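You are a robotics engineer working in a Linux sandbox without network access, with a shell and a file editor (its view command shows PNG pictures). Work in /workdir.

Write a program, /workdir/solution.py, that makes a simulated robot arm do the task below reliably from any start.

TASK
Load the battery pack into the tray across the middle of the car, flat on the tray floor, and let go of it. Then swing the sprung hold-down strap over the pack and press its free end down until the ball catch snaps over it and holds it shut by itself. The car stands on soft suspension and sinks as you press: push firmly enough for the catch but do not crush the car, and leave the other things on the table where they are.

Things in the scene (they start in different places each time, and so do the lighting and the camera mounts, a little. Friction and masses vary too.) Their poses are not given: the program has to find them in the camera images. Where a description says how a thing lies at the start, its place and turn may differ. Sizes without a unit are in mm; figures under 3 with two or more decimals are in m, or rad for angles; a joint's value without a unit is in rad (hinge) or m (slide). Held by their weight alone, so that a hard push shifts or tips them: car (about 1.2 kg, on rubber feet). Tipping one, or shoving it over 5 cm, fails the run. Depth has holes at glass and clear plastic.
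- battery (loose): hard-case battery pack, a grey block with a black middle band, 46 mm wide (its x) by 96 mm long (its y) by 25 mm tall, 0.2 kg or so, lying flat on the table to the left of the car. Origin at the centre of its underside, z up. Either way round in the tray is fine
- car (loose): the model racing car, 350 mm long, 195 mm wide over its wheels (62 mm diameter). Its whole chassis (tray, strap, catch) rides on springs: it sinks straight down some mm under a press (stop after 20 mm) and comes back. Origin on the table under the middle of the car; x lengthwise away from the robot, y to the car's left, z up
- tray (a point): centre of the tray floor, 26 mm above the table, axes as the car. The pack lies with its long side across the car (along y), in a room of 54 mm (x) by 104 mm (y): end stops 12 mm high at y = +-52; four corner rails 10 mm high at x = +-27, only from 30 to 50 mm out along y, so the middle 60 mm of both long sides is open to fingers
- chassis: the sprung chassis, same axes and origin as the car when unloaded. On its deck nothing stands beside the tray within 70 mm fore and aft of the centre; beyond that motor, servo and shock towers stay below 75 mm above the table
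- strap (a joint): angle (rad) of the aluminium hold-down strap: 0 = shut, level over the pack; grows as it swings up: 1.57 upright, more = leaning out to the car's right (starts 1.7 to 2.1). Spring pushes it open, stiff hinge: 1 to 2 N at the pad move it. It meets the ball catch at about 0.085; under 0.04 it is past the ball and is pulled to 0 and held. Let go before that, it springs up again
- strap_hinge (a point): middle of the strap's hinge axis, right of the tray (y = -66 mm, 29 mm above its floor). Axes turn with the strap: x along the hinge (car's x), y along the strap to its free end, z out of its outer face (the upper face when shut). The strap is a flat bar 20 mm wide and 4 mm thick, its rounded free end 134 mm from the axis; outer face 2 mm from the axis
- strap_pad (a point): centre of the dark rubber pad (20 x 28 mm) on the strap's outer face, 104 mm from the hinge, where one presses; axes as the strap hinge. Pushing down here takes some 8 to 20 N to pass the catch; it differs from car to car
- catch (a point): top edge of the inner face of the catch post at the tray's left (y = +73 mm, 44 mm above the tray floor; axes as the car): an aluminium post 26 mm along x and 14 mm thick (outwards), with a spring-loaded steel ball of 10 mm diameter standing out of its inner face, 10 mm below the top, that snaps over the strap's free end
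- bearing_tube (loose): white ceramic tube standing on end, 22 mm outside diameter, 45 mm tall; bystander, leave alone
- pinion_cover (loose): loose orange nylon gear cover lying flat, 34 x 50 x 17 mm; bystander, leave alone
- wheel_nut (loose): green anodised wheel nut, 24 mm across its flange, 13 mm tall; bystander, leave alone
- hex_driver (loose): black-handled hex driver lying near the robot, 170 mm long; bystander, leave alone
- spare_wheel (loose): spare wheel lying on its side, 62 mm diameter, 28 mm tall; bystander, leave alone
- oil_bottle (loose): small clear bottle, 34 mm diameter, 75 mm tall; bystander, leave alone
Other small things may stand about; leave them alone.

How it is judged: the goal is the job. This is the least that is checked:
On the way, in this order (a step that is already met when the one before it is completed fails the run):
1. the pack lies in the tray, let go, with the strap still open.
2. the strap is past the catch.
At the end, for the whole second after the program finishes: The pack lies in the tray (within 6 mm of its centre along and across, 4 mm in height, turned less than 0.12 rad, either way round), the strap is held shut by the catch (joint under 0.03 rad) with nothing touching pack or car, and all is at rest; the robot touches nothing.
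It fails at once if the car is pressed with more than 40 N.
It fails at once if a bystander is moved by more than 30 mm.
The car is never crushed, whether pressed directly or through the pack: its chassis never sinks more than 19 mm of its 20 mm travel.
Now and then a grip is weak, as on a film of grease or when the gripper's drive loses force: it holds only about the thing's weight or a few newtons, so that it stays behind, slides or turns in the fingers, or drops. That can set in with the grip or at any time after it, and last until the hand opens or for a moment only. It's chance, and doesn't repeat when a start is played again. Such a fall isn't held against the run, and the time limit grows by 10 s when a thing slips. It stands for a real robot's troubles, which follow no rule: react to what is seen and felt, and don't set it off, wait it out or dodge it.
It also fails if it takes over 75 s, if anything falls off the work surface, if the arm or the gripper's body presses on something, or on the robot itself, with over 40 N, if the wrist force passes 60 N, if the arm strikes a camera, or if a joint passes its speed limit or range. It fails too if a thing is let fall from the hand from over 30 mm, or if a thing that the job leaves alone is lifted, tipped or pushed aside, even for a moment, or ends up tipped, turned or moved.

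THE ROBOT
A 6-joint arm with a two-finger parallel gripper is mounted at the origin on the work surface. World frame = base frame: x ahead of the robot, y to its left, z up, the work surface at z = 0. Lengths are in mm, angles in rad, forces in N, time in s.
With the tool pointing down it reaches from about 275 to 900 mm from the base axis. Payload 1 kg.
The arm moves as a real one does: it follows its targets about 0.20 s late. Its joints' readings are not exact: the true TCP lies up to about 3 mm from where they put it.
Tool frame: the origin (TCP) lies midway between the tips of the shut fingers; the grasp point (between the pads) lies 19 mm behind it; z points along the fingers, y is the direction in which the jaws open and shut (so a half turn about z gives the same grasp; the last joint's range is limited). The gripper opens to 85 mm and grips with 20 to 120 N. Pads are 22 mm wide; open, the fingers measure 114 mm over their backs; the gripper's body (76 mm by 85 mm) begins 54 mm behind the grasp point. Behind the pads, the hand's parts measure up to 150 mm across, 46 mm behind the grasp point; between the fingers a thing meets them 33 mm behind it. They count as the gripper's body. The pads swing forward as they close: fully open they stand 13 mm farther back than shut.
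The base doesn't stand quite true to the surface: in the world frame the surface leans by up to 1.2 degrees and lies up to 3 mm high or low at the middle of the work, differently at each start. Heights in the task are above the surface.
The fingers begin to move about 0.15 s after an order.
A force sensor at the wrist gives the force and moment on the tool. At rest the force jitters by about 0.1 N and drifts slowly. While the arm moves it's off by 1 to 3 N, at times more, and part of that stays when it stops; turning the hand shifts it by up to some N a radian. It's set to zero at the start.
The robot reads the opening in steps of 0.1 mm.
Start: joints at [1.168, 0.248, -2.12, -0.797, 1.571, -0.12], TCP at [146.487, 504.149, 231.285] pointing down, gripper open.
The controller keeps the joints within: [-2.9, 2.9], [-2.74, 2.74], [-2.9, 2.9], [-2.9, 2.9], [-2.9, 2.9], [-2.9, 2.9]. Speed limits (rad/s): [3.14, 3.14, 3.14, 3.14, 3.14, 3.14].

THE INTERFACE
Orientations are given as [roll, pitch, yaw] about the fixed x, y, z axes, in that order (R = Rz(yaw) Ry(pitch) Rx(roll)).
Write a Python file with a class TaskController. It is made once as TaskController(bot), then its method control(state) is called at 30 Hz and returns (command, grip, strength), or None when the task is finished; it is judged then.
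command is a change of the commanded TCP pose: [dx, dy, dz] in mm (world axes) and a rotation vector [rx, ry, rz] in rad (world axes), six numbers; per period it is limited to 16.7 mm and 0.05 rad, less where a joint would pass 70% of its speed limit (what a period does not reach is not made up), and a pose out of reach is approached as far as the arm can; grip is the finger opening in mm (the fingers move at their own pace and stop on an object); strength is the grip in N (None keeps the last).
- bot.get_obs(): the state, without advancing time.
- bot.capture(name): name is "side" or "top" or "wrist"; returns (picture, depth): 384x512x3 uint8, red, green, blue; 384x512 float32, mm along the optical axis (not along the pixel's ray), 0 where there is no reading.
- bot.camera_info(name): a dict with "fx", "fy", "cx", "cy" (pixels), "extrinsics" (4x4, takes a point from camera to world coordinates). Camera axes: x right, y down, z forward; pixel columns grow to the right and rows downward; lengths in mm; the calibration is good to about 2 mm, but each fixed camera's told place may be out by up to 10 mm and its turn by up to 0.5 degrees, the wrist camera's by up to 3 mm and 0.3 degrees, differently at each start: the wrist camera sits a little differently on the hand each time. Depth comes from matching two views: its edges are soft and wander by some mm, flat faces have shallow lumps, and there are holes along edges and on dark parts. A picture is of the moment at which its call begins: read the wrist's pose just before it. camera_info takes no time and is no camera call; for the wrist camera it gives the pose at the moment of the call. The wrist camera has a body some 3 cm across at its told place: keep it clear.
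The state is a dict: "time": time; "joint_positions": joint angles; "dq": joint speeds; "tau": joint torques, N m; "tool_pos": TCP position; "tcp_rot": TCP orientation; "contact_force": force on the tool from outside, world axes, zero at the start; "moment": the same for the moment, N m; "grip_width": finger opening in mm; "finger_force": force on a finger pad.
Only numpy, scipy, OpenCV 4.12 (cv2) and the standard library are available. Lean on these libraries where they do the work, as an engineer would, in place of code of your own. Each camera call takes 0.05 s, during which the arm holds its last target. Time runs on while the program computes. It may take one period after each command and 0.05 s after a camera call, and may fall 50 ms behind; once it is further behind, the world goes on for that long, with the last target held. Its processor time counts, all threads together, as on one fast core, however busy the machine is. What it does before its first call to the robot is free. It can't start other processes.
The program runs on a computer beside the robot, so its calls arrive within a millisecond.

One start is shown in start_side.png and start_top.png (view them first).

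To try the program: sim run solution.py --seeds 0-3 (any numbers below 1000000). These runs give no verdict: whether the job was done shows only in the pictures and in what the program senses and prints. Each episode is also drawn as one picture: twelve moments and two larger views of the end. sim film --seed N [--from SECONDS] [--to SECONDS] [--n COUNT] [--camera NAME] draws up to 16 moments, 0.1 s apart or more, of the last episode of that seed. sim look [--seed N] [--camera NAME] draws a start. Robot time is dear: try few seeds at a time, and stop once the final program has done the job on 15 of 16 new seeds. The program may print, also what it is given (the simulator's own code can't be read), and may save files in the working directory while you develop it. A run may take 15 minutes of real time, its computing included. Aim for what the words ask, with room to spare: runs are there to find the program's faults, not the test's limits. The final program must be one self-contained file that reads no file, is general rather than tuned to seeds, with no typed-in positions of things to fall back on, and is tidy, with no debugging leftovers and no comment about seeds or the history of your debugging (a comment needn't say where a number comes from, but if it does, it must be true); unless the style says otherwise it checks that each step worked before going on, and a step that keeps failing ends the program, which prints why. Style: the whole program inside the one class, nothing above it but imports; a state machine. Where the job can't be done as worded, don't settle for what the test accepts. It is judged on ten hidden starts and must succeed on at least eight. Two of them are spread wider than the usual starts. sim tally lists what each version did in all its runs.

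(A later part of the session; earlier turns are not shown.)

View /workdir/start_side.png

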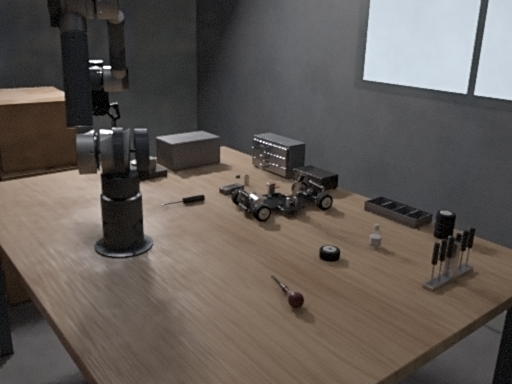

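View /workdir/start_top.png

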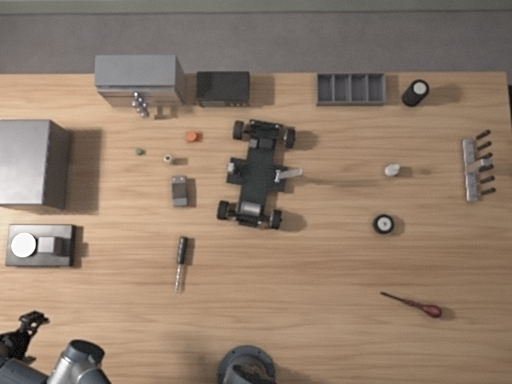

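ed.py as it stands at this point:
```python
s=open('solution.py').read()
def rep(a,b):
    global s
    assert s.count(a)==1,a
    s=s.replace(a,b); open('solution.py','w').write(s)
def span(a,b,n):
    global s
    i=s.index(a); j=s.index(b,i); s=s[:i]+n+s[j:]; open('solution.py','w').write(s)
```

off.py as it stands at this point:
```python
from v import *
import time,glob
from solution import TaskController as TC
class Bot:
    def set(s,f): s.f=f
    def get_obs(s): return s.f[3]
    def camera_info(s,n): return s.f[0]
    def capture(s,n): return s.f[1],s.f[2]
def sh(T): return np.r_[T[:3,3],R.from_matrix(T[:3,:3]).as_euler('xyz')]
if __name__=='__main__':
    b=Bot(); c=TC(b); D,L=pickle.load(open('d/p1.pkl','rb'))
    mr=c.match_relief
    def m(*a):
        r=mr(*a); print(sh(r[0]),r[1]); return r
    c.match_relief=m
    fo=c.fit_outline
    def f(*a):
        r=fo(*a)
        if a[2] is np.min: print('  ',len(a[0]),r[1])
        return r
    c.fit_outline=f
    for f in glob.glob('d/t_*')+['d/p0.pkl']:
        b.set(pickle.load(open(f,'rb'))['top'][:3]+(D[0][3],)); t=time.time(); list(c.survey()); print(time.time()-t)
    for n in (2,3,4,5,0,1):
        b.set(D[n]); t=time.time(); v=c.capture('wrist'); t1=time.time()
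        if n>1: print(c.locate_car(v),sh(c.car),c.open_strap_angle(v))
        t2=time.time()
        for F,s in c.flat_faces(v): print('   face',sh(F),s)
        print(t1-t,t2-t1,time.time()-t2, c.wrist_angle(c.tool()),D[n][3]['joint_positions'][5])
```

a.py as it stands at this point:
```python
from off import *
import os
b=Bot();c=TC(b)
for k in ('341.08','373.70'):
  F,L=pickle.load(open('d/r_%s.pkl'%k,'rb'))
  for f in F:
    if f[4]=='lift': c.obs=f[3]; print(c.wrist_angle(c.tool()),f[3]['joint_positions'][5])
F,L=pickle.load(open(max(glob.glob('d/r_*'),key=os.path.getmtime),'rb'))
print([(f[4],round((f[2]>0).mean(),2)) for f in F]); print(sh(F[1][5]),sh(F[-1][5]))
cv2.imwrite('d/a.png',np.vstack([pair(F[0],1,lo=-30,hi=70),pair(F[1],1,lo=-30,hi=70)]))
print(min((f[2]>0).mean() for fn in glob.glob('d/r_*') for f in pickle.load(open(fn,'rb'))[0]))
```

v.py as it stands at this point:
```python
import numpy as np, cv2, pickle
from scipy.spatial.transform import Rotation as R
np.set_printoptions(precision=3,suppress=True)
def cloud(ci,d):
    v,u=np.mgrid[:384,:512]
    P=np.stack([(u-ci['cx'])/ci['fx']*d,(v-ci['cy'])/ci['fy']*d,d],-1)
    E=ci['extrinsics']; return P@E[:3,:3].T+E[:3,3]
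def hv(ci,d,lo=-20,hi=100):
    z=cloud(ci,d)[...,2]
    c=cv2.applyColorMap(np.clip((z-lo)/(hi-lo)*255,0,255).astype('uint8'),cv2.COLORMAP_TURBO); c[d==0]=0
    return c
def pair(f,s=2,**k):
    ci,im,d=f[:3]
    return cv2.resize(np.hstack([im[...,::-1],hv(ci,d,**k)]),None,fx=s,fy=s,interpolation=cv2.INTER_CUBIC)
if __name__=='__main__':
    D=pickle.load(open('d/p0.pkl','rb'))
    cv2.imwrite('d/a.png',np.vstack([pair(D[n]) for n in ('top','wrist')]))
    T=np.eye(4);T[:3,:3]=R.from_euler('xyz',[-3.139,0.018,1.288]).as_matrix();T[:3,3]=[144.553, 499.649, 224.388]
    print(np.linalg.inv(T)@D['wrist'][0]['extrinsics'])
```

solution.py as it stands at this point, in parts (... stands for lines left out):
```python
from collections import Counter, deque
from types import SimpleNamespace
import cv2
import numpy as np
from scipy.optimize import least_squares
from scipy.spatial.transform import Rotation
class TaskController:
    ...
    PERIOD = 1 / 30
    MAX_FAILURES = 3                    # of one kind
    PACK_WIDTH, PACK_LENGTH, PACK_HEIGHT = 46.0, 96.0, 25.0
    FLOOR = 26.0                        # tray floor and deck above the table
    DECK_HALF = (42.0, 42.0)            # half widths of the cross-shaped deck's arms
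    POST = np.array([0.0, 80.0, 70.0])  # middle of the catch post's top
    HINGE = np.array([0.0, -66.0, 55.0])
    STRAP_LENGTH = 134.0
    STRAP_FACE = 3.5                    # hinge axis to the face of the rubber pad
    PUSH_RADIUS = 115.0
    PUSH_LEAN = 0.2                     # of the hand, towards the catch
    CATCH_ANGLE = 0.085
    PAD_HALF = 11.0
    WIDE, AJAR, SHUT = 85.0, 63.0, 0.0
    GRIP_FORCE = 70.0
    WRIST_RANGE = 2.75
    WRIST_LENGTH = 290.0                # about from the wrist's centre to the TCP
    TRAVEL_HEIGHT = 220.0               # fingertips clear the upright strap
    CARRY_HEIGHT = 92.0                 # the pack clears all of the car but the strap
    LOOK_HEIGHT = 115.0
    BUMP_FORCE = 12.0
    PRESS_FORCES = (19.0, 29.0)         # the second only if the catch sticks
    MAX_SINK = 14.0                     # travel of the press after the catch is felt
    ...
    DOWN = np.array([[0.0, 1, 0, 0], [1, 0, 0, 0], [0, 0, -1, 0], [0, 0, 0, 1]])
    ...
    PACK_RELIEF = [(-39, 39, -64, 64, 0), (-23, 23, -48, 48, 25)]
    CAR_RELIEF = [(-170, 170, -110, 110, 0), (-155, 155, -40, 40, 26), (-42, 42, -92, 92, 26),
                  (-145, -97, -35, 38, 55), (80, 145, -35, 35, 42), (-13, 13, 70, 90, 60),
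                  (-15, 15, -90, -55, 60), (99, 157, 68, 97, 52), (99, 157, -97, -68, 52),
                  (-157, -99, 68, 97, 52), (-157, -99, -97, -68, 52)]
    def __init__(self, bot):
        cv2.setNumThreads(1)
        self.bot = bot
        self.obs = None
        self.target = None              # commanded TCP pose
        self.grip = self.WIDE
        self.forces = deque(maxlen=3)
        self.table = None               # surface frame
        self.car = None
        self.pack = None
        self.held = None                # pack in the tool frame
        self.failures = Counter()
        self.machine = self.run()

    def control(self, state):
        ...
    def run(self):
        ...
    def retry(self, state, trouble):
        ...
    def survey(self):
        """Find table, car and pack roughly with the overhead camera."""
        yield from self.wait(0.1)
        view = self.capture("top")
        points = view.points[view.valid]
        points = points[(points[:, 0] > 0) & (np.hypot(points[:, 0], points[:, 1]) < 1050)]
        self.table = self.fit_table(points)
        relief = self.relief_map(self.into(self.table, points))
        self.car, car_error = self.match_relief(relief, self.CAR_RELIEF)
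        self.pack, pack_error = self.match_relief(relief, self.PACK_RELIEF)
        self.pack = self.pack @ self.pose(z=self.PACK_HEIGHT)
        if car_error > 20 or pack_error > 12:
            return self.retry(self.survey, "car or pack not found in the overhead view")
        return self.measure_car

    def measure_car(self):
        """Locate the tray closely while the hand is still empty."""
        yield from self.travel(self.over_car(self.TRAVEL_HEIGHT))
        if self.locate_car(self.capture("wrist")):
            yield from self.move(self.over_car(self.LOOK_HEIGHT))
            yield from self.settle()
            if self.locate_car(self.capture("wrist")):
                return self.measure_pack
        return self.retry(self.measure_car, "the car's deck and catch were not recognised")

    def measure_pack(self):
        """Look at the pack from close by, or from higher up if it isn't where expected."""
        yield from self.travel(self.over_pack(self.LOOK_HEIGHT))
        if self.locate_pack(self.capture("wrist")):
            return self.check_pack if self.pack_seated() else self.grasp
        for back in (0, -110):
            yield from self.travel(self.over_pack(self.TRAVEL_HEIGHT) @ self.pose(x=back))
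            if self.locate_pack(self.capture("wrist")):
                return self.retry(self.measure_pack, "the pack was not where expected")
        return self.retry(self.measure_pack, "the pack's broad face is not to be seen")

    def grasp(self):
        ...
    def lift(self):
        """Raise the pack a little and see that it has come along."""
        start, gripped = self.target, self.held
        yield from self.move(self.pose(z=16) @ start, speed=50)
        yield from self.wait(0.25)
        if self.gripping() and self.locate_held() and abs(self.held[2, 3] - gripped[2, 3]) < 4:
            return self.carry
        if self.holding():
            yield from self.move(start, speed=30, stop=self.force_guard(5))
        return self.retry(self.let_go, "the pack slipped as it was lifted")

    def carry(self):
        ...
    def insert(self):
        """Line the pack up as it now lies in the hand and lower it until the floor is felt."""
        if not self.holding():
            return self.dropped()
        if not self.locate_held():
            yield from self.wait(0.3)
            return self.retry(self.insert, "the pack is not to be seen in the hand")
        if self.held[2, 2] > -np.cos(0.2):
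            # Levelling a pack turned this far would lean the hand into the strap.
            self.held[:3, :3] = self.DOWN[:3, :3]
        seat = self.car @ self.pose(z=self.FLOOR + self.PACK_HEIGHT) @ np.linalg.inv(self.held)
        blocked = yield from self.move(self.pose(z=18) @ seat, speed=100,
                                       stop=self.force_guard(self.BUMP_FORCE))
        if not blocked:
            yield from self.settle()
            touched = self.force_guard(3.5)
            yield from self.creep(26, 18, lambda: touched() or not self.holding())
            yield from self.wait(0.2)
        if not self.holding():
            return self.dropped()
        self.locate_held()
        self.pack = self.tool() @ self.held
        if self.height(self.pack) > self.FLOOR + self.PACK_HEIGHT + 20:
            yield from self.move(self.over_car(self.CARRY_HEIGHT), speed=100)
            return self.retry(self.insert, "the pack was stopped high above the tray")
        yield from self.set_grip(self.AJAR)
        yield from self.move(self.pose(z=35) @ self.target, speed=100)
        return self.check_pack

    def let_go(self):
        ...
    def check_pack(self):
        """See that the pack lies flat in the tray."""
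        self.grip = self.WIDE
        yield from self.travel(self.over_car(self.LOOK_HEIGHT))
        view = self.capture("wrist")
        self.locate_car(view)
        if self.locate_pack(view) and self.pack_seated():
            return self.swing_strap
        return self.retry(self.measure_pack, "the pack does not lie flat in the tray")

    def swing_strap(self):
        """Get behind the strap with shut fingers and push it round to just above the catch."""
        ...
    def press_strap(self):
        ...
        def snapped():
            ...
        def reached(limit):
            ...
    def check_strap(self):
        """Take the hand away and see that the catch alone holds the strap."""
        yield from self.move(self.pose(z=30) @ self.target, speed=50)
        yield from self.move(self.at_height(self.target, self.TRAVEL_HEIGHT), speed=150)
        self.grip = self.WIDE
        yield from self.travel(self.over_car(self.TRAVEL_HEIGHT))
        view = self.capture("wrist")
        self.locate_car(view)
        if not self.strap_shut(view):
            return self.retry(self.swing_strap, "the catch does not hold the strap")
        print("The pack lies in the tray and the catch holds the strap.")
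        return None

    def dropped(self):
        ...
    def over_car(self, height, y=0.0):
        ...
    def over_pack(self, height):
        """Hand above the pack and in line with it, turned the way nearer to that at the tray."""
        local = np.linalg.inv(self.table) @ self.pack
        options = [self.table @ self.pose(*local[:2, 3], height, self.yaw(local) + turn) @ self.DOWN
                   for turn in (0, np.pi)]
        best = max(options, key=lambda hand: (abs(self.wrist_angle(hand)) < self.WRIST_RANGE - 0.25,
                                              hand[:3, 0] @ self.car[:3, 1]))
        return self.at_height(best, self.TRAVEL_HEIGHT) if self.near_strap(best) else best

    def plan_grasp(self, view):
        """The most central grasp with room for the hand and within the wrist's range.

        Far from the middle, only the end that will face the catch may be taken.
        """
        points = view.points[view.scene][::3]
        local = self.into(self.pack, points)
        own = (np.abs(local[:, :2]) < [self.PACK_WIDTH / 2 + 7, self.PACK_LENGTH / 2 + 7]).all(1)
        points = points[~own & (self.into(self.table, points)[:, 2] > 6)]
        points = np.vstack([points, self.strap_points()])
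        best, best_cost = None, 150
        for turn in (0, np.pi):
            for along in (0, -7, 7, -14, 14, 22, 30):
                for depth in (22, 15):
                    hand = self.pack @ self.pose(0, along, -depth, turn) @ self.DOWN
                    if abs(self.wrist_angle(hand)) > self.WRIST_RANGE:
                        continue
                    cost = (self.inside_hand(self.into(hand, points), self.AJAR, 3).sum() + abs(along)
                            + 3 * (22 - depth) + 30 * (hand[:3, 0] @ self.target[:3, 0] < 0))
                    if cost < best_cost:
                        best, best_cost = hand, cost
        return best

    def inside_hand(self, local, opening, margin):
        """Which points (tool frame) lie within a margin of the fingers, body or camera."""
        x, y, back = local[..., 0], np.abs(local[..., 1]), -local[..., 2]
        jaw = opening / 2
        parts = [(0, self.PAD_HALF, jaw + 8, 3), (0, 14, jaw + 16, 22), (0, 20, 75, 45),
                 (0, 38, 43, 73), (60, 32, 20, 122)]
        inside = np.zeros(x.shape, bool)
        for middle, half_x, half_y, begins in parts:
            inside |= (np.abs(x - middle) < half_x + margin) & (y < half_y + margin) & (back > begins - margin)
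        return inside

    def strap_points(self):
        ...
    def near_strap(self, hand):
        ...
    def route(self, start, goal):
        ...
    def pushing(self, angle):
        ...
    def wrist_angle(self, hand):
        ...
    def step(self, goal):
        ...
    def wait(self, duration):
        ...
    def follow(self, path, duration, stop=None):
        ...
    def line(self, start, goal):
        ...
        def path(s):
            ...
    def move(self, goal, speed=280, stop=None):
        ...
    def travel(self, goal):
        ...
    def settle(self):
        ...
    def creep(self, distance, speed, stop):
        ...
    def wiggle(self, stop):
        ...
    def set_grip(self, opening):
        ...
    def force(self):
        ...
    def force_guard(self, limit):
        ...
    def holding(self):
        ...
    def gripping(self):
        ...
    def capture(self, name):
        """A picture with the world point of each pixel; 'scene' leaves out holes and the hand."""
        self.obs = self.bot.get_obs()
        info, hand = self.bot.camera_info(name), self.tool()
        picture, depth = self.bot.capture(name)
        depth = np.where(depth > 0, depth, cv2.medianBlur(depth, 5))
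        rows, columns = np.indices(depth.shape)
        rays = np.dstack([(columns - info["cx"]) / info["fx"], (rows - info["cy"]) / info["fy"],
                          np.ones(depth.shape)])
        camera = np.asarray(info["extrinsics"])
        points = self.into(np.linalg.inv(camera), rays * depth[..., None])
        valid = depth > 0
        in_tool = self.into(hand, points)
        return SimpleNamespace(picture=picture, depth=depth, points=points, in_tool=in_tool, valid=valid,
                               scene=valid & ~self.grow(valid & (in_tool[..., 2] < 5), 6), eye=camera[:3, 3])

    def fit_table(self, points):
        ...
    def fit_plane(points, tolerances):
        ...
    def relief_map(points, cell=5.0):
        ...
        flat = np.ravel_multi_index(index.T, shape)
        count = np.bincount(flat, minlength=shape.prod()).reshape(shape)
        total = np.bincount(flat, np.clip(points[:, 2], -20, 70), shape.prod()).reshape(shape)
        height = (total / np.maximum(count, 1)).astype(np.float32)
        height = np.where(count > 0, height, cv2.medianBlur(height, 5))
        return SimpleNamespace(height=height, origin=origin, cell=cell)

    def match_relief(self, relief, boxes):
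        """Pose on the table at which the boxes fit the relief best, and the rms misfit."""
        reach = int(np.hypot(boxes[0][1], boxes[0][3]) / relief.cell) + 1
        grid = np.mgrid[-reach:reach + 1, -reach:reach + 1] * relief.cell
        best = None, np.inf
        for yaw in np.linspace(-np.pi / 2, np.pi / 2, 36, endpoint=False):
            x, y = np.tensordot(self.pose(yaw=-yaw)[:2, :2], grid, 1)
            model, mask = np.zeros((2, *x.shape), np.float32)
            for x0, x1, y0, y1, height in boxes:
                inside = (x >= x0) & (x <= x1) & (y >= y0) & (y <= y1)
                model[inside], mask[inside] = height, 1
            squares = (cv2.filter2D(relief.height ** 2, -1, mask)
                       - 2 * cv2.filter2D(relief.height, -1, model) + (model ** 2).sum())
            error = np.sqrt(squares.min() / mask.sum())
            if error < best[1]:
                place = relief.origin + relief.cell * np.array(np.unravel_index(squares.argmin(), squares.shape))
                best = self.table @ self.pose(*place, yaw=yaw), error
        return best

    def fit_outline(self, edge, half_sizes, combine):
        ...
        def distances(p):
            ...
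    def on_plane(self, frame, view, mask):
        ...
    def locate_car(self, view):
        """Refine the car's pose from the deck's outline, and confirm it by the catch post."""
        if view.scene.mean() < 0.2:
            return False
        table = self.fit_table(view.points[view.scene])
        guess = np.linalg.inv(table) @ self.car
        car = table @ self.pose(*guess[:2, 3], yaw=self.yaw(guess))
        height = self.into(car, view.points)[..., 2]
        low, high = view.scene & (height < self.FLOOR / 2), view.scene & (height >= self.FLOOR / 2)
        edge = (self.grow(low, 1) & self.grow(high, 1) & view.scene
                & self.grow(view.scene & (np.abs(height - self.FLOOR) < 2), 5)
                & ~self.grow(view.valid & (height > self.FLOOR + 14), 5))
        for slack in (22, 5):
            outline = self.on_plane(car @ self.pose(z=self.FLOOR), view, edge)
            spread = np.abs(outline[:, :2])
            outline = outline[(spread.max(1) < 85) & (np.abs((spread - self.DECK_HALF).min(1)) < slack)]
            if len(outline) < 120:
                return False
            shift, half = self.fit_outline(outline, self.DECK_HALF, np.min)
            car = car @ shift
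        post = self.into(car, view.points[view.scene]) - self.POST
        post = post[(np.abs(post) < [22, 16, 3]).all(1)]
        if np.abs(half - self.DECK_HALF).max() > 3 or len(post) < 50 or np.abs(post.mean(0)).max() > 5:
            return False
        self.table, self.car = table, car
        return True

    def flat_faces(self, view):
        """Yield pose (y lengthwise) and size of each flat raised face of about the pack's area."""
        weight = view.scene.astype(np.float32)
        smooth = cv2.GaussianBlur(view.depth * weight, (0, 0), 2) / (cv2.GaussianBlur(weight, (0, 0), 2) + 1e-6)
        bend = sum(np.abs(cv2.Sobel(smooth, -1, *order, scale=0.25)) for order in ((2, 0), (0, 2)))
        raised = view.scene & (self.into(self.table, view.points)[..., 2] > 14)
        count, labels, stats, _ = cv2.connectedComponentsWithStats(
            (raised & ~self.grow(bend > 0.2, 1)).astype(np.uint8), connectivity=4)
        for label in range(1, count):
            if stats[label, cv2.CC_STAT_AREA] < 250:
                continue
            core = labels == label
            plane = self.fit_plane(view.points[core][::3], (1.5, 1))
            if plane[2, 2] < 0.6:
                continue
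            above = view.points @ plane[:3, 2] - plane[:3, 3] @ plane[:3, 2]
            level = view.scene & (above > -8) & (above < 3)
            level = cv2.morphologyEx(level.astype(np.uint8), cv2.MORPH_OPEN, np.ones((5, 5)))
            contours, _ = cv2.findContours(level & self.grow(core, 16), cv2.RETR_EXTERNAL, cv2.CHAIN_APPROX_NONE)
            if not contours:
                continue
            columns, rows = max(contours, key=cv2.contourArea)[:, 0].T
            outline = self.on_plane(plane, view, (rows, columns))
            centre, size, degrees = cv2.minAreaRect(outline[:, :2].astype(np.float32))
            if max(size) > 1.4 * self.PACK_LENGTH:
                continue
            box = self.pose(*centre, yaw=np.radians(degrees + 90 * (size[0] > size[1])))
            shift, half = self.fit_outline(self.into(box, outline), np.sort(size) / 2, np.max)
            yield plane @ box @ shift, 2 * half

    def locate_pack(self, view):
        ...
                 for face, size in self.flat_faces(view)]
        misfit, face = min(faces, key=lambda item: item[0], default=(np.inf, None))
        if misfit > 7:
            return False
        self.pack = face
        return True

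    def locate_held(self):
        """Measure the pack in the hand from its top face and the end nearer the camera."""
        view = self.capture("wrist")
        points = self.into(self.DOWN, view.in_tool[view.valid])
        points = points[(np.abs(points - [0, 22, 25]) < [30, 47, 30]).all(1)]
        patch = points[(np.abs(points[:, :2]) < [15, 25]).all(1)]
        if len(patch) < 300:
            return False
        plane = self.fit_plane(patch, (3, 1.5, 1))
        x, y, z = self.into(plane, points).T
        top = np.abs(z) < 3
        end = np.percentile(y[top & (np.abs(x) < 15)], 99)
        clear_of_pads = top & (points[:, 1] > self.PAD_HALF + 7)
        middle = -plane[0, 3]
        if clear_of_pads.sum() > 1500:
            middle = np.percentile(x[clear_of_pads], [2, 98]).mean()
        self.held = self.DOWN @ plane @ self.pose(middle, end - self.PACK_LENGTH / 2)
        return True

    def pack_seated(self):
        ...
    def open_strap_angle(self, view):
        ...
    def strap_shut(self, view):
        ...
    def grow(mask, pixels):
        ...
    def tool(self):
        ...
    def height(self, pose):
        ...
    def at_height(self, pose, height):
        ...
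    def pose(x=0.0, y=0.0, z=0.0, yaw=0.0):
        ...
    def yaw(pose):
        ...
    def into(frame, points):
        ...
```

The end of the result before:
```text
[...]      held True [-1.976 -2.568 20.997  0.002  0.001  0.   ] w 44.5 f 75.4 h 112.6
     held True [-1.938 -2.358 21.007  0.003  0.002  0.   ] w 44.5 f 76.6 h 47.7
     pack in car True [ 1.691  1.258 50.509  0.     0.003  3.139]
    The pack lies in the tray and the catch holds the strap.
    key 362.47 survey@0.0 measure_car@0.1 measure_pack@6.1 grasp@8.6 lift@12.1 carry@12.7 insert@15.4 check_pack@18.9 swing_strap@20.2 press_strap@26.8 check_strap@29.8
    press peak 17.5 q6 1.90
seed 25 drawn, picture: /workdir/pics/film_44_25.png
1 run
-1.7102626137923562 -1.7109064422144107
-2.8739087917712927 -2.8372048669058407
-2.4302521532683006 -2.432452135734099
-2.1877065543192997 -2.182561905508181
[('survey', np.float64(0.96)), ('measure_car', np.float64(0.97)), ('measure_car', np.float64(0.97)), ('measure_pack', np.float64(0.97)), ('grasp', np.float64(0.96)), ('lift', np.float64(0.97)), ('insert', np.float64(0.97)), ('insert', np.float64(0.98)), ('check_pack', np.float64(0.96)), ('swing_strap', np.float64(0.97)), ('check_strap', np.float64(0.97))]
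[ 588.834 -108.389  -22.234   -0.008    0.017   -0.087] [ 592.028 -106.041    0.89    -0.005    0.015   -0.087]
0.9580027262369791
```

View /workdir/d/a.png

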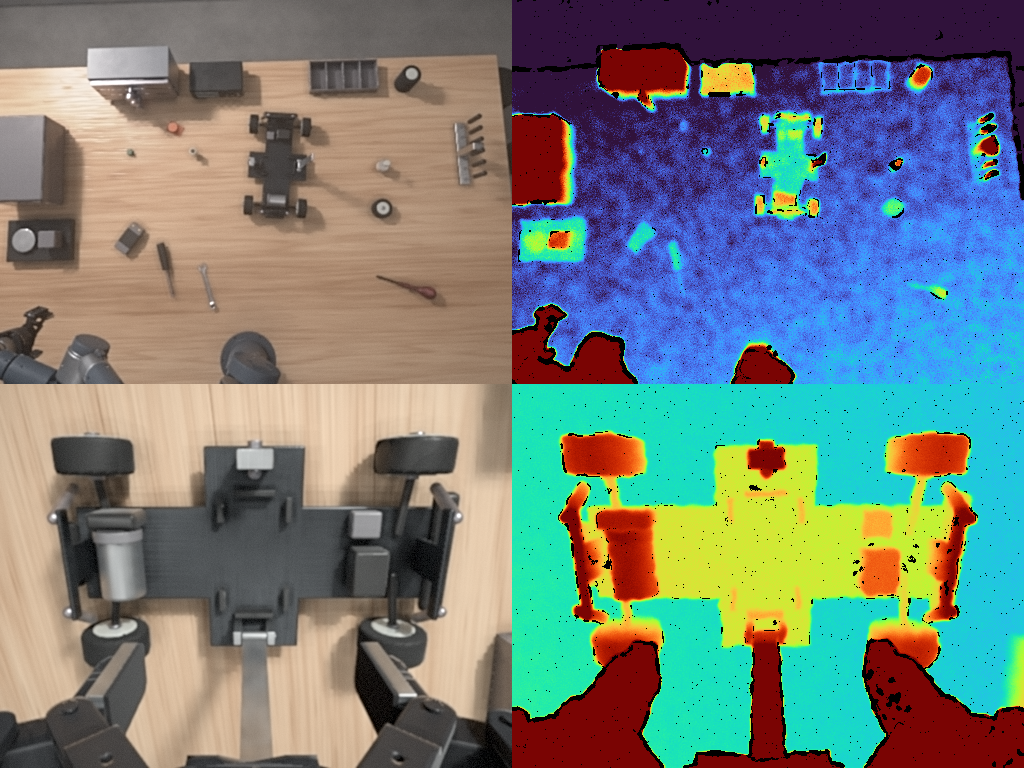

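```bash
cd /workdir; python3 - <<'E'
from ed import *
span('''        yield from self.travel(self.over_car(self.TRAVEL_HEIGHT))
        if self.locate_car(self.capture''',"            yield from self.move(self.over_car(self.LOOK",'''        yield from self.travel(self.over_car(self.TRAVEL_HEIGHT + 25))
        if self.locate_car(self.capture("wrist")):
''')
rep("for slack in (22, 5):","for slack in (40, 15, 5):")
rep("(0, 20, 75, 45)","(0, 20, 75, 50)")
rep('''    def locate_held(self):''','''    def locate_held(self, view):''')
rep('''        view = self.capture("wrist")
        points = self.into(self.DOWN''','''        points = self.into(self.DOWN''')
rep('''        if self.gripping() and self.locate_held() and abs(self.held[2, 3] - gripped[2, 3]) < 4:''','''        if (self.gripping() and self.locate_held(self.capture("wrist"))
                and abs(self.held[2, 3] - gripped[2, 3]) < 4):''')
rep('''        if not self.locate_held():
            yield from self.wait(0.3)
            return self.retry(self.insert, "the pack is not to be seen in the hand")
''','''        view = self.capture("wrist")
        if not self.locate_held(view):
            yield from self.wait(0.3)
            return self.retry(self.insert, "the pack is not to be seen in the hand")
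        if self.failures:
            # A mishap may have shifted the car.
            self.locate_car(view)
''')
rep("        self.locate_held()\n",'        self.locate_held(self.capture("wrist"))\n')
rep("picture, depth = self.bot.capture(name)","_, depth = self.bot.capture(name)")
rep("picture=picture, ","")
rep('"""A picture with','"""A depth picture with')
rep("of each flat raised face of about the pack's area","of each flat raised face not much longer than the pack")
E
cat > a.py <<'E'
from off import *
b=Bot();c=TC(b); rng=np.random.default_rng(0); bad=0;n=0
for fn in glob.glob('d/r_*'):
    F,L=pickle.load(open(fn,'rb')); car,tab=F[3][5:7]
    b.set(F[1]); v=c.capture('wrist')
    for i in range(6):
        c.car=car@c.pose(*rng.choice([-28,28],3),rng.uniform(-.1,.1)); n+=1
        if not c.locate_car(v) or np.abs(sh(np.linalg.inv(car)@c.car)[:2]).max()>3: bad+=1
    for f in F:
        if f[4]=='insert':
            b.set(f); c.car=car; r=c.locate_car(c.capture('wrist')); print(r,sh(np.linalg.inv(car)@c.car),end=' '); break
    b.set(F[0]); v=c.capture('top'); p=v.points[v.valid]; p=p[(p[:,0]>0)&(np.hypot(p[:,0],p[:,1])<1050)]
    c.table=c.fit_table(p); q=c.into(c.table,p); P,e=c.match_relief(c.relief_map(q),c.PACK_RELIEF)
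    q[np.linalg.norm(p[:,:2]-P[:2,3],axis=1)<70,2]=0
    P2,e2=c.match_relief(c.relief_map(q),c.PACK_RELIEF); print('%.1f next %.1f'%(e,e2),P2[:2,3].round())
print(bad,n)
h=c.into(c.table,p)[:,2]; k=(h>90)&(p[:,0]>700)&(p[:,1]>100)&(p[:,1]<480); print(p[k].min(0),p[k].max(0))
k=(h>90)&(p[:,0]>300)&(p[:,0]<760)&(p[:,1]>300); print(p[k].min(0),p[k].max(0))
E
python3 a.py
```

```text
True [ 0.337 -0.208  0.103 -0.002 -0.     0.001] 6.2 next 9.1 [ 489. -479.]
True [-0.124  0.434 -0.042 -0.001 -0.001 -0.002] 6.2 next 10.5 [ 200. -538.]
True [ 0.098 -0.076  0.07  -0.001 -0.     0.001] 5.9 next 9.3 [ 470. -416.]
6.4 next 9.9 [370. 316.]
True [-0.172  0.249  0.035 -0.001  0.     0.001] 5.9 next 10.3 [ 195. -547.]
True [ 0.332  0.47   0.095 -0.002  0.     0.003] 6.5 next 10.3 [335. 178.]
True [ 0.137 -0.029  0.144 -0.002  0.     0.001] 6.0 next 10.2 [ 485. -463.]
True [ 0.248  0.052  0.102 -0.002 -0.     0.003] 6.2 next 10.2 [ 480. -465.]
True [-0.058  1.074  0.04  -0.001 -0.    -0.   ] 6.5 next 9.6 [ 525. -481.]
True [-0.133  0.548  0.116 -0.002 -0.    -0.001] 6.1 next 9.6 [ 500. -427.]
5.7 next 10.3 [320. 240.]
6.2 next 10.2 [ 523. -371.]
True [-0.123  0.462  0.189 -0.002 -0.    -0.   ] 5.9 next 9.9 [ 530. -453.]
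True [-0.053  0.11   0.037 -0.001 -0.    -0.004] 5.9 next 10.0 [ 425. -407.]
6.7 next 10.1 [ 435. -437.]
True [ 0.058 -0.128  0.129 -0.002 -0.     0.002] 6.2 next 9.4 [ 480. -406.]
True [-0.026  0.026  0.079 -0.002  0.     0.001] 7.2 next 9.1 [ 445. -438.]
True [-0.11   0.107  0.082 -0.002  0.    -0.003] 6.1 next 10.0 [ 455. -413.]
True [ 0.173 -0.05   0.016 -0.002  0.     0.001] 6.2 next 9.9 [ 525. -441.]
True [-0.033 -0.247  0.115 -0.002  0.     0.001] 6.4 next 9.3 [314. 262.]
True [-0.148  0.112  0.103 -0.001 -0.     0.   ] 6.1 next 10.5 [ 465. -472.]
15 126
[772.349 205.089  80.267] [954.331 463.202 150.349]
[477.467 577.136  79.974] [757.052 735.308 129.051]
```

```bash
cd /workdir; python3 - <<'E'
from ed import *
span("        relief = self.relief_map(self.into","    def measure_pack",'''        self.car, misfit = self.match_relief(points, self.CAR_RELIEF)
        if misfit > 20:
            return self.retry(self.survey, "the car is not to be seen from overhead")
        left = points[self.into(self.car, points)[:, 1] > 0]
        self.pack, misfit = self.match_relief(left, self.PACK_RELIEF)
        if misfit > 12:
            return self.retry(self.survey, "the pack is not to be seen from overhead")
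        around = self.into(self.pack, left)
        self.clutter = left[(np.hypot(*around[:, :2].T) < 200) & (around[:, 2] > 80) & (around[:, 2] < 190)]
        self.pack = self.pack @ self.pose(z=self.PACK_HEIGHT)
        return self.measure_car

    def measure_car(self):
        """Locate the tray closely while the hand is still empty."""
        yield from self.travel(self.over_car(self.TRAVEL_HEIGHT + 25))
        view = self.capture("wrist")
        if self.locate_car(view):
            yield from self.move(self.over_car(self.LOOK_HEIGHT))
            yield from self.settle()
            if self.locate_car(self.capture("wrist")):
                return self.measure_pack
        self.table = self.fit_table(view.points[view.scene])
        self.car, _ = self.match_relief(view.points[view.scene], self.CAR_RELIEF)
        return self.retry(self.measure_car, "the car's deck and catch were not recognised")

''')
rep('''    def match_relief(self, relief, boxes):
        """Pose on the table at which the boxes fit the relief best, and the rms misfit."""
''','''    def match_relief(self, points, boxes):
        """Pose on the table at which the boxes fit the points best, and the rms misfit."""
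        relief = self.relief_map(self.into(self.table, points))
''')
rep("        self.held = None ","        self.clutter = None             # points on tall things near the pack\n        self.held = None ")
rep("        return self.at_height(best, self.TRAVEL_HEIGHT) if self.near_strap(best) else best","""        cramped = self.near_strap(best) or self.inside_hand(self.into(best, self.clutter), self.WIDE, 20).any()
        return self.at_height(best, self.TRAVEL_HEIGHT) if cramped else best""")
rep("np.vstack([points, self.strap_points()])","np.vstack([points, self.strap_points(), self.clutter])")
rep("""        if view.scene.mean() < 0.2:
            return False
""","")
E
cat > a.py <<'E'
from off import *
b=Bot();c=TC(b)
for fn in glob.glob('d/r_*')[:10]:
    F,L=pickle.load(open(fn,'rb')); car,tab=F[3][5:7]
    b.set(F[1]); v=c.capture('wrist'); c.table=c.fit_table(v.points[v.scene]); P,e=c.match_relief(v.points[v.scene],c.CAR_RELIEF); print(sh(np.linalg.inv(car)@P),e)
E
python3 a.py; sim run solution.py --seeds 100-107
```

```text
[-2.682  1.485 -0.043  0.    -0.    -0.021] 16.586178
[-0.716  1.409  0.678  0.    -0.    -0.017] 16.48036
[-0.998 -1.749  0.007  0.    -0.    -0.025] 16.717766
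[-1.718  0.603  0.337  0.    -0.     0.021] 17.537226
[-0.84   1.116  0.348  0.    -0.    -0.02 ] 15.425422
[-0.934  1.303  0.095  0.    -0.     0.01 ] 16.742239
[-0.493  0.633  0.07   0.     0.    -0.004] 15.977854
[ 0.343 -0.903  0.218  0.    -0.     0.025] 16.432863
[-1.758 -1.044  0.212  0.    -0.     0.005] 16.19202
[-0.652  0.272 -0.176  0.    -0.    -0.028] 16.778969
seed 100: ran (34.9 s, 0.42 s of it while the program computed)
  peaks (forces smoothed over 0.04 s; joint_speed as a share of its limit): {'wrist_N': 28.58, 'joint_speed': 0.32}
  printed:
    The pack lies in the tray and the catch holds the strap.
seed 101: ran (34.86 s, 0.44 s of it while the program computed)
  peaks (forces smoothed over 0.04 s; joint_speed as a share of its limit): {'wrist_N': 17.18, 'joint_speed': 0.37}
  printed:
    The pack lies in the tray and the catch holds the strap.
seed 102: ran (32.88 s, 0.4 s of it while the program computed)
  peaks (forces smoothed over 0.04 s; joint_speed as a share of its limit): {'wrist_N': 15.65, 'joint_speed': 0.4}
  printed:
    The pack lies in the tray and the catch holds the strap.
seed 103: ran (32.92 s, 0.4 s of it while the program computed)
  peaks (forces smoothed over 0.04 s; joint_speed as a share of its limit): {'wrist_N': 19.23, 'joint_speed': 0.44}
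  printed:
    The pack lies in the tray and the catch holds the strap.
seed 104: ran (35.11 s, 0.39 s of it while the program computed)
  peaks (forces smoothed over 0.04 s; joint_speed as a share of its limit): {'wrist_N': 19.06, 'joint_speed': 0.43}
  printed:
    The pack lies in the tray and the catch holds the strap.
seed 105: ran (32.67 s, 0.36 s of it while the program computed)
  peaks (forces smoothed over 0.04 s; joint_speed as a share of its limit): {'wrist_N': 19.37, 'joint_speed': 0.32}
  printed:
    The pack lies in the tray and the catch holds the strap.
seed 106: ran (32.82 s, 0.37 s of it while the program computed)
  peaks (forces smoothed over 0.04 s; joint_speed as a share of its limit): {'wrist_N': 12.15, 'joint_speed': 0.36}
  printed:
    The pack lies in the tray and the catch holds the strap.
seed 107: ran (34.1 s, 0.38 s of it while the program computed)
  peaks (forces smoothed over 0.04 s; joint_speed as a share of its limit): {'wrist_N': 17.58, 'joint_speed': 0.42}
  printed:
    The pack lies in the tray and the catch holds the strap.
seed 100 drawn, picture: /workdir/pics/film_52_100.png
seed 101 drawn, picture: /workdir/pics/film_52_101.png
seed 102 drawn, picture: /workdir/pics/film_52_102.png
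seed 103 drawn, picture: /workdir/pics/film_52_103.png
seed 104 drawn, picture: /workdir/pics/film_52_104.png
seed 105 drawn, picture: /workdir/pics/film_52_105.png
seed 106 drawn, picture: /workdir/pics/film_52_106.png
seed 107 drawn, picture: /workdir/pics/film_52_107.png
8 run
```

```bash
cd /workdir; sim run solution.py --seeds 108-115 | grep -v drawn; python3 - <<'E'
from v import *
import glob
for k,rg in (('a',range(100,108)),('b',range(108,116))):
    I=[cv2.resize(cv2.imread(glob.glob('pics/film_*_%d.png'%i)[0])[675:],(1000,375)) for i in rg]
    cv2.imwrite('d/%s.png'%k,np.vstack([np.hstack(I[j:j+2]) for j in range(0,8,2)]))
E
```

View /workdir/d/a.png

View /workdir/d/b.png

```text
seed 108: ran (34.29 s, 0.38 s of it while the program computed)
  peaks (forces smoothed over 0.04 s; joint_speed as a share of its limit): {'wrist_N': 20.23, 'joint_speed': 0.42}
  printed:
    The pack lies in the tray and the catch holds the strap.
seed 109: ran (33.35 s, 0.4 s of it while the program computed)
  peaks (forces smoothed over 0.04 s; joint_speed as a share of its limit): {'wrist_N': 19.41, 'joint_speed': 0.43}
  printed:
    The pack lies in the tray and the catch holds the strap.
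seed 110: ran (32.58 s, 0.4 s of it while the program computed)
  peaks (forces smoothed over 0.04 s; joint_speed as a share of its limit): {'wrist_N': 18.58, 'joint_speed': 0.34}
  printed:
    The pack lies in the tray and the catch holds the strap.
seed 111: ran (34.74 s, 0.39 s of it while the program computed)
  peaks (forces smoothed over 0.04 s; joint_speed as a share of its limit): {'wrist_N': 21.15, 'joint_speed': 0.41}
  printed:
    The pack lies in the tray and the catch holds the strap.
seed 112: ran (31.29 s, 0.38 s of it while the program computed)
  peaks (forces smoothed over 0.04 s; joint_speed as a share of its limit): {'wrist_N': 17.33, 'joint_speed': 0.39}
  printed:
    The pack lies in the tray and the catch holds the strap.
seed 113: ran (35.44 s, 0.33 s of it while the program computed)
  peaks (forces smoothed over 0.04 s; joint_speed as a share of its limit): {'wrist_N': 27.02, 'joint_speed': 0.42}
  printed:
    The pack lies in the tray and the catch holds the strap.
seed 114: ran (36.94 s, 0.39 s of it while the program computed)
  peaks (forces smoothed over 0.04 s; joint_speed as a share of its limit): {'wrist_N': 27.32, 'joint_speed': 0.44}
  printed:
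    The pack lies in the tray and the catch holds the strap.
seed 115: ran (34.6 s, 0.42 s of it while the program computed)
  peaks (forces smoothed over 0.04 s; joint_speed as a share of its limit): {'wrist_N': 20.2, 'joint_speed': 0.4}
  printed:
    The pack lies in the tray and the catch holds the strap.
8 run
```

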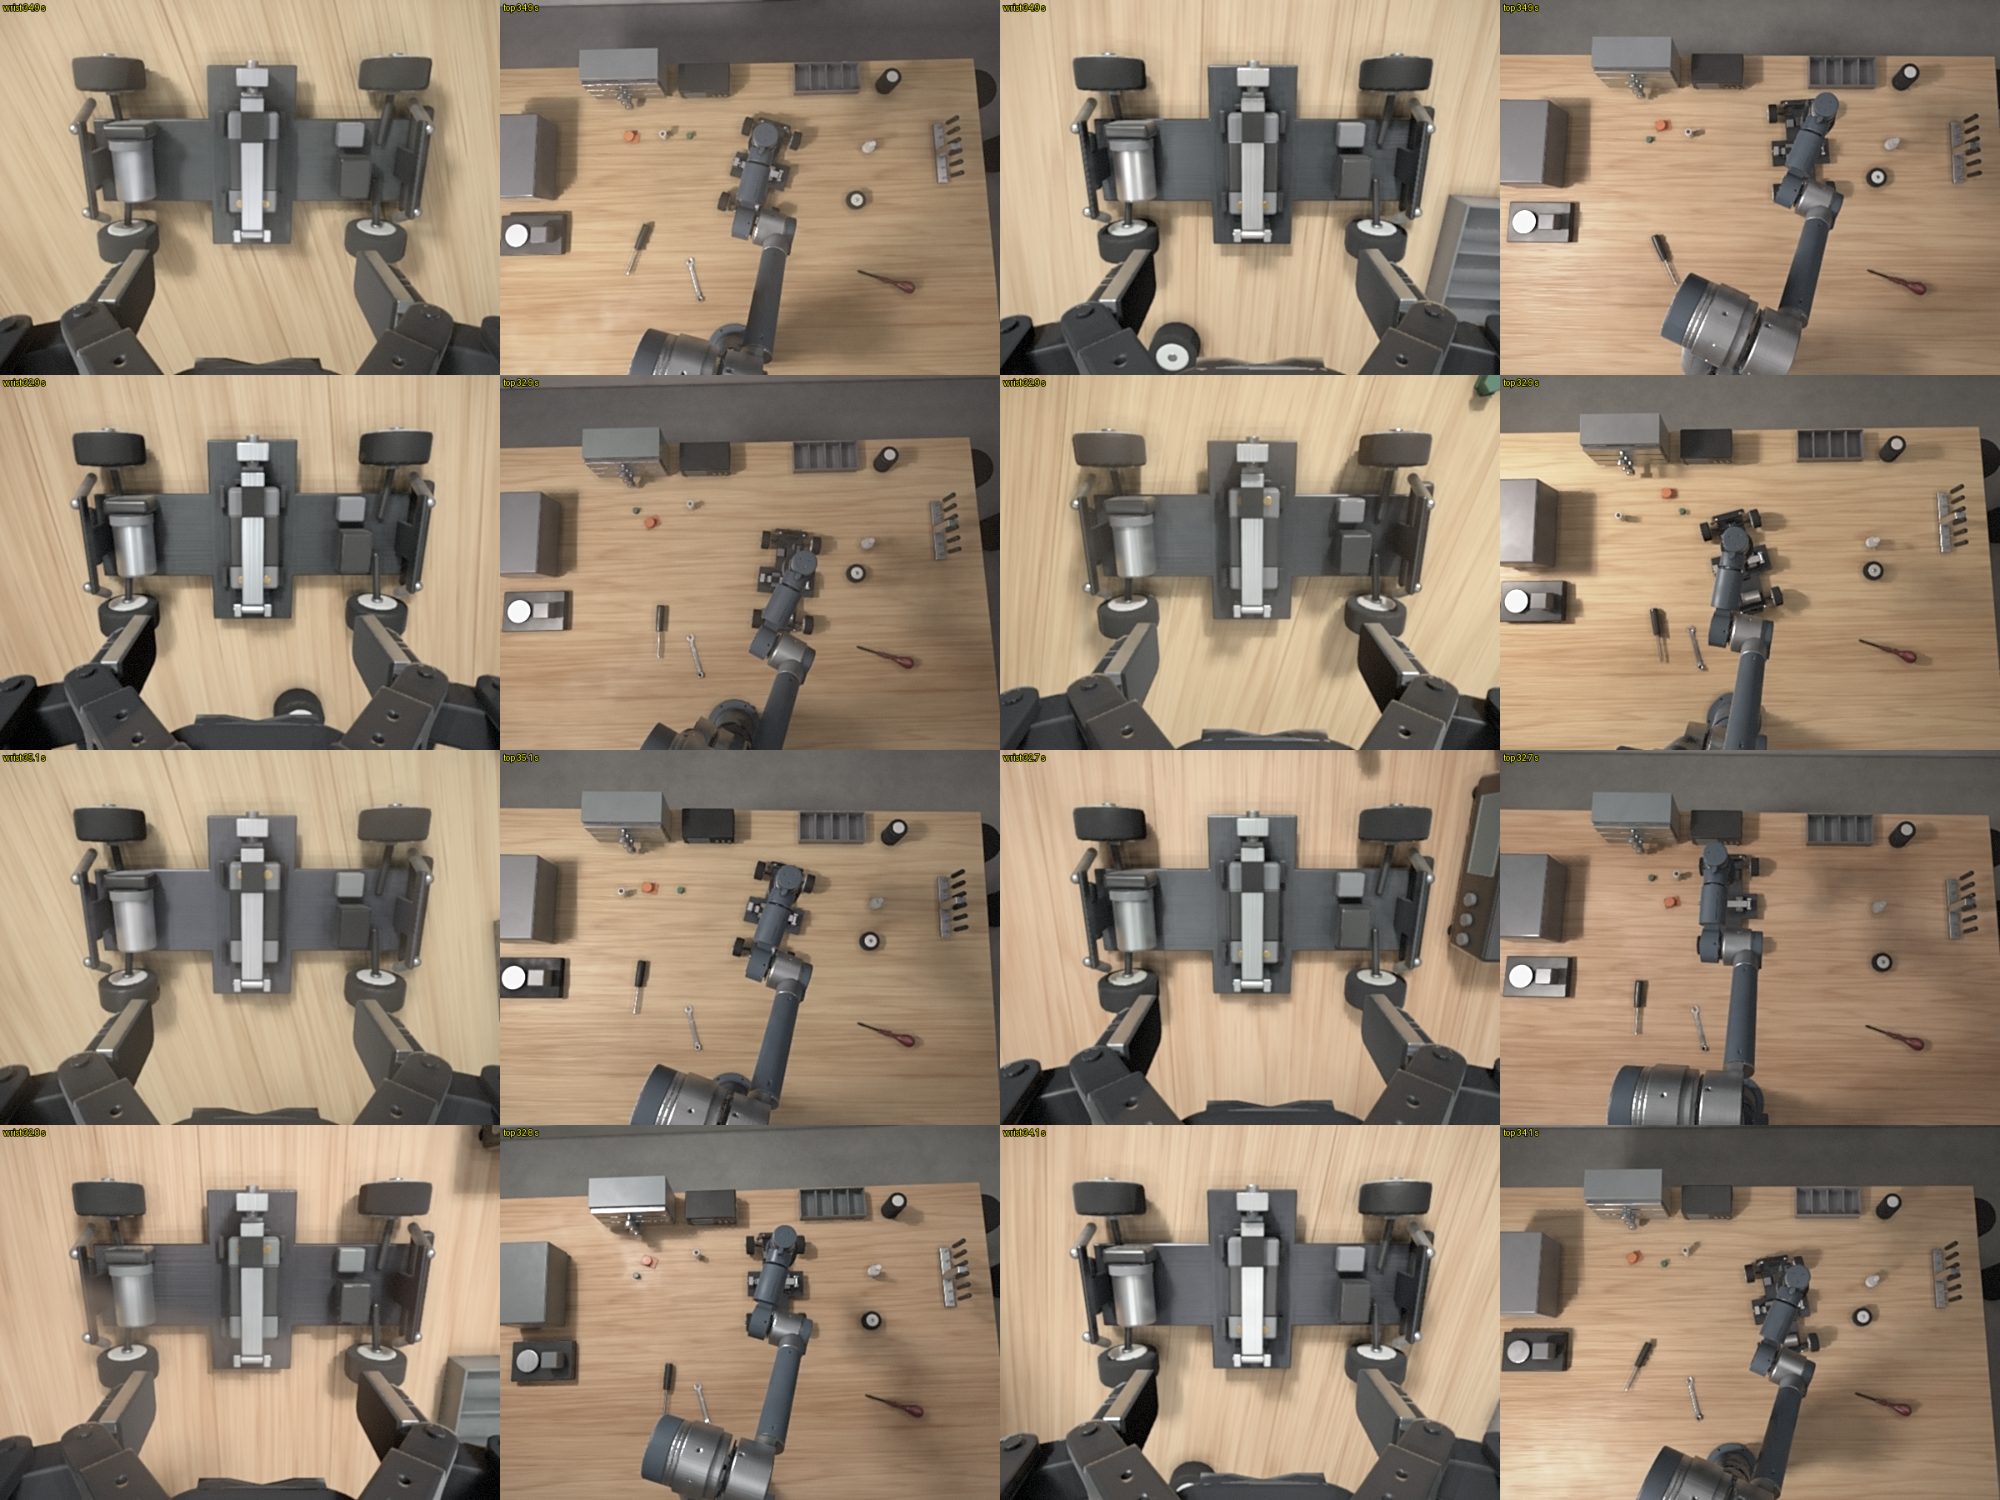

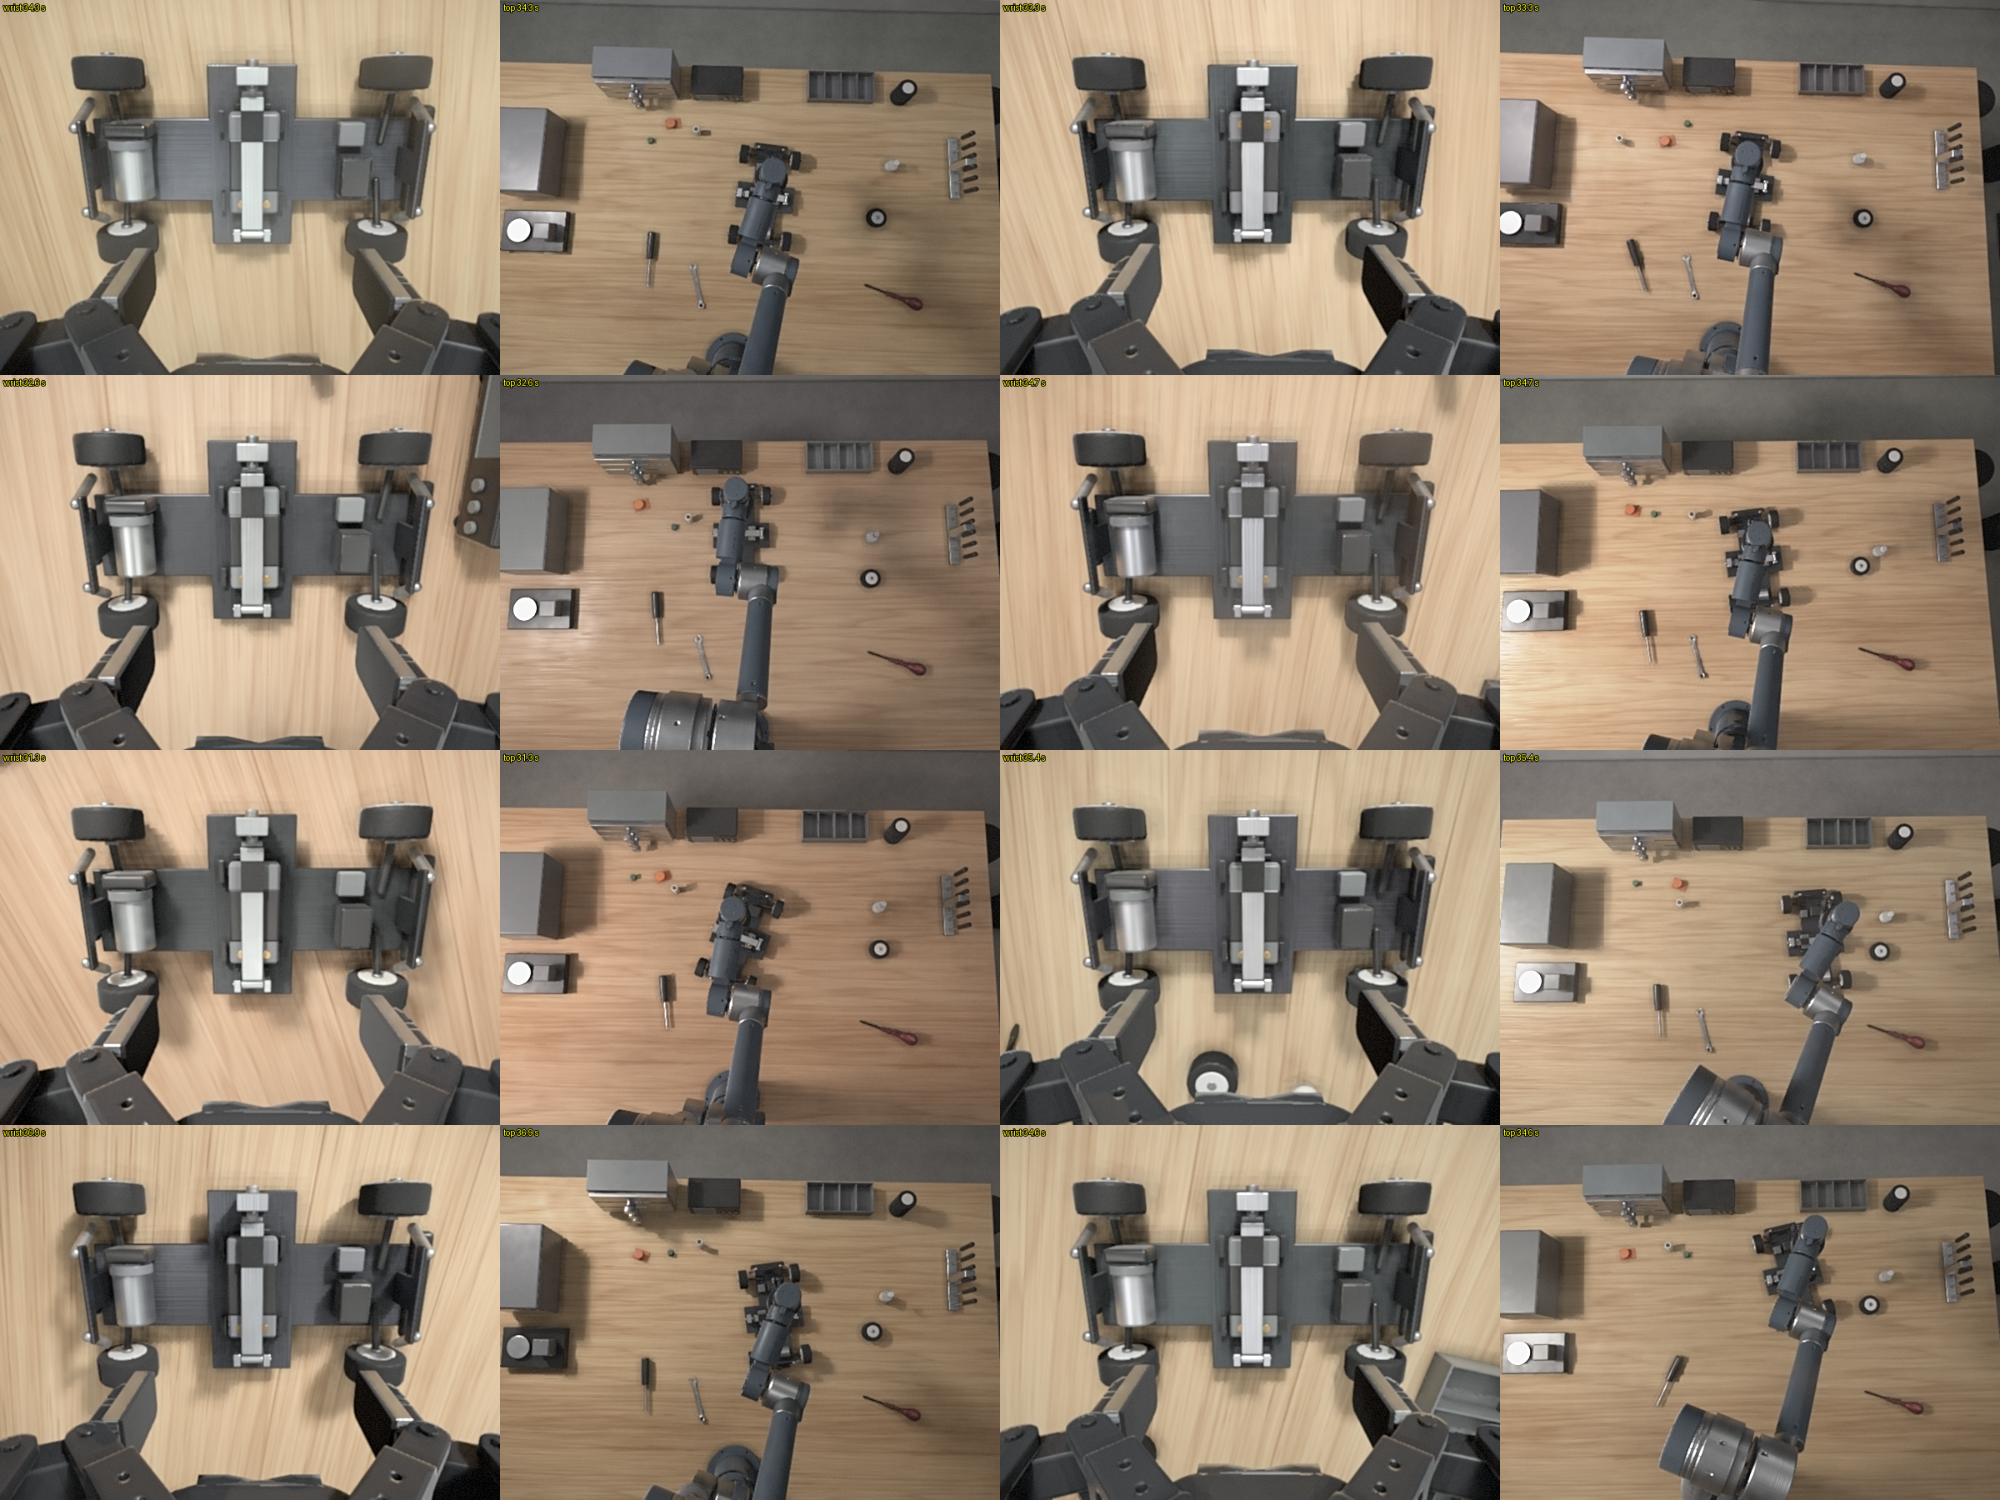

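```bash
cd /workdir; sim tally | tail -8; grep -nE 'seed|pickle|open\(|print\(' solution.py; grep -nE '^[^ ]' solution.py; rm -f probe.py dev.py inj.py exp.py a.py ed.py; wc -l solution.py
```

```text
version 16, inj.py: 1 runs, on seeds 23; peak wrist force 16 N, highest fall 40 mm, largest shift of a thing to be left alone 0 mm
version 17, inj.py: 1 runs, on seeds 21; peak wrist force 4 N, highest fall 9 mm, largest shift of a thing to be left alone 0 mm
version 18, inj.py: 1 runs, on seeds 24; peak wrist force 20 N, highest fall 13 mm, largest shift of a thing to be left alone 0 mm
version 19, inj.py: 1 runs, on seeds 25; peak wrist force 1 N, highest fall 0 mm, largest shift of a thing to be left alone 0 mm
version 20, inj.py: 1 runs, on seeds 26; peak wrist force 19 N, highest fall 12 mm, largest shift of a thing to be left alone 0 mm
version 21, inj.py: 1 runs, on seeds 27; peak wrist force 14 N, highest fall 34 mm, largest shift of a thing to be left alone 0 mm
version 22, dev.py: 1 runs, on seeds 25; peak wrist force 19 N, highest fall 0 mm, largest shift of a thing to be left alone 0 mm
version 23, solution.py as it stands: 16 runs, on seeds 100-115; peak wrist force 29 N, highest fall 0 mm, largest shift of a thing to be left alone 0 mm
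86:            print(f"Giving up after {self.MAX_FAILURES} tries: {trouble}.")
88:        print(f"Trying again at {self.obs['time']:.1f} s: {trouble}.")
282:        print("The pack lies in the tray and the catch holds the strap.")
1:from collections import Counter, deque
2:from types import SimpleNamespace
4:import cv2
5:import numpy as np
6:from scipy.optimize import least_squares
7:from scipy.spatial.transform import Rotation
10:class TaskController:
717 solution.py
```

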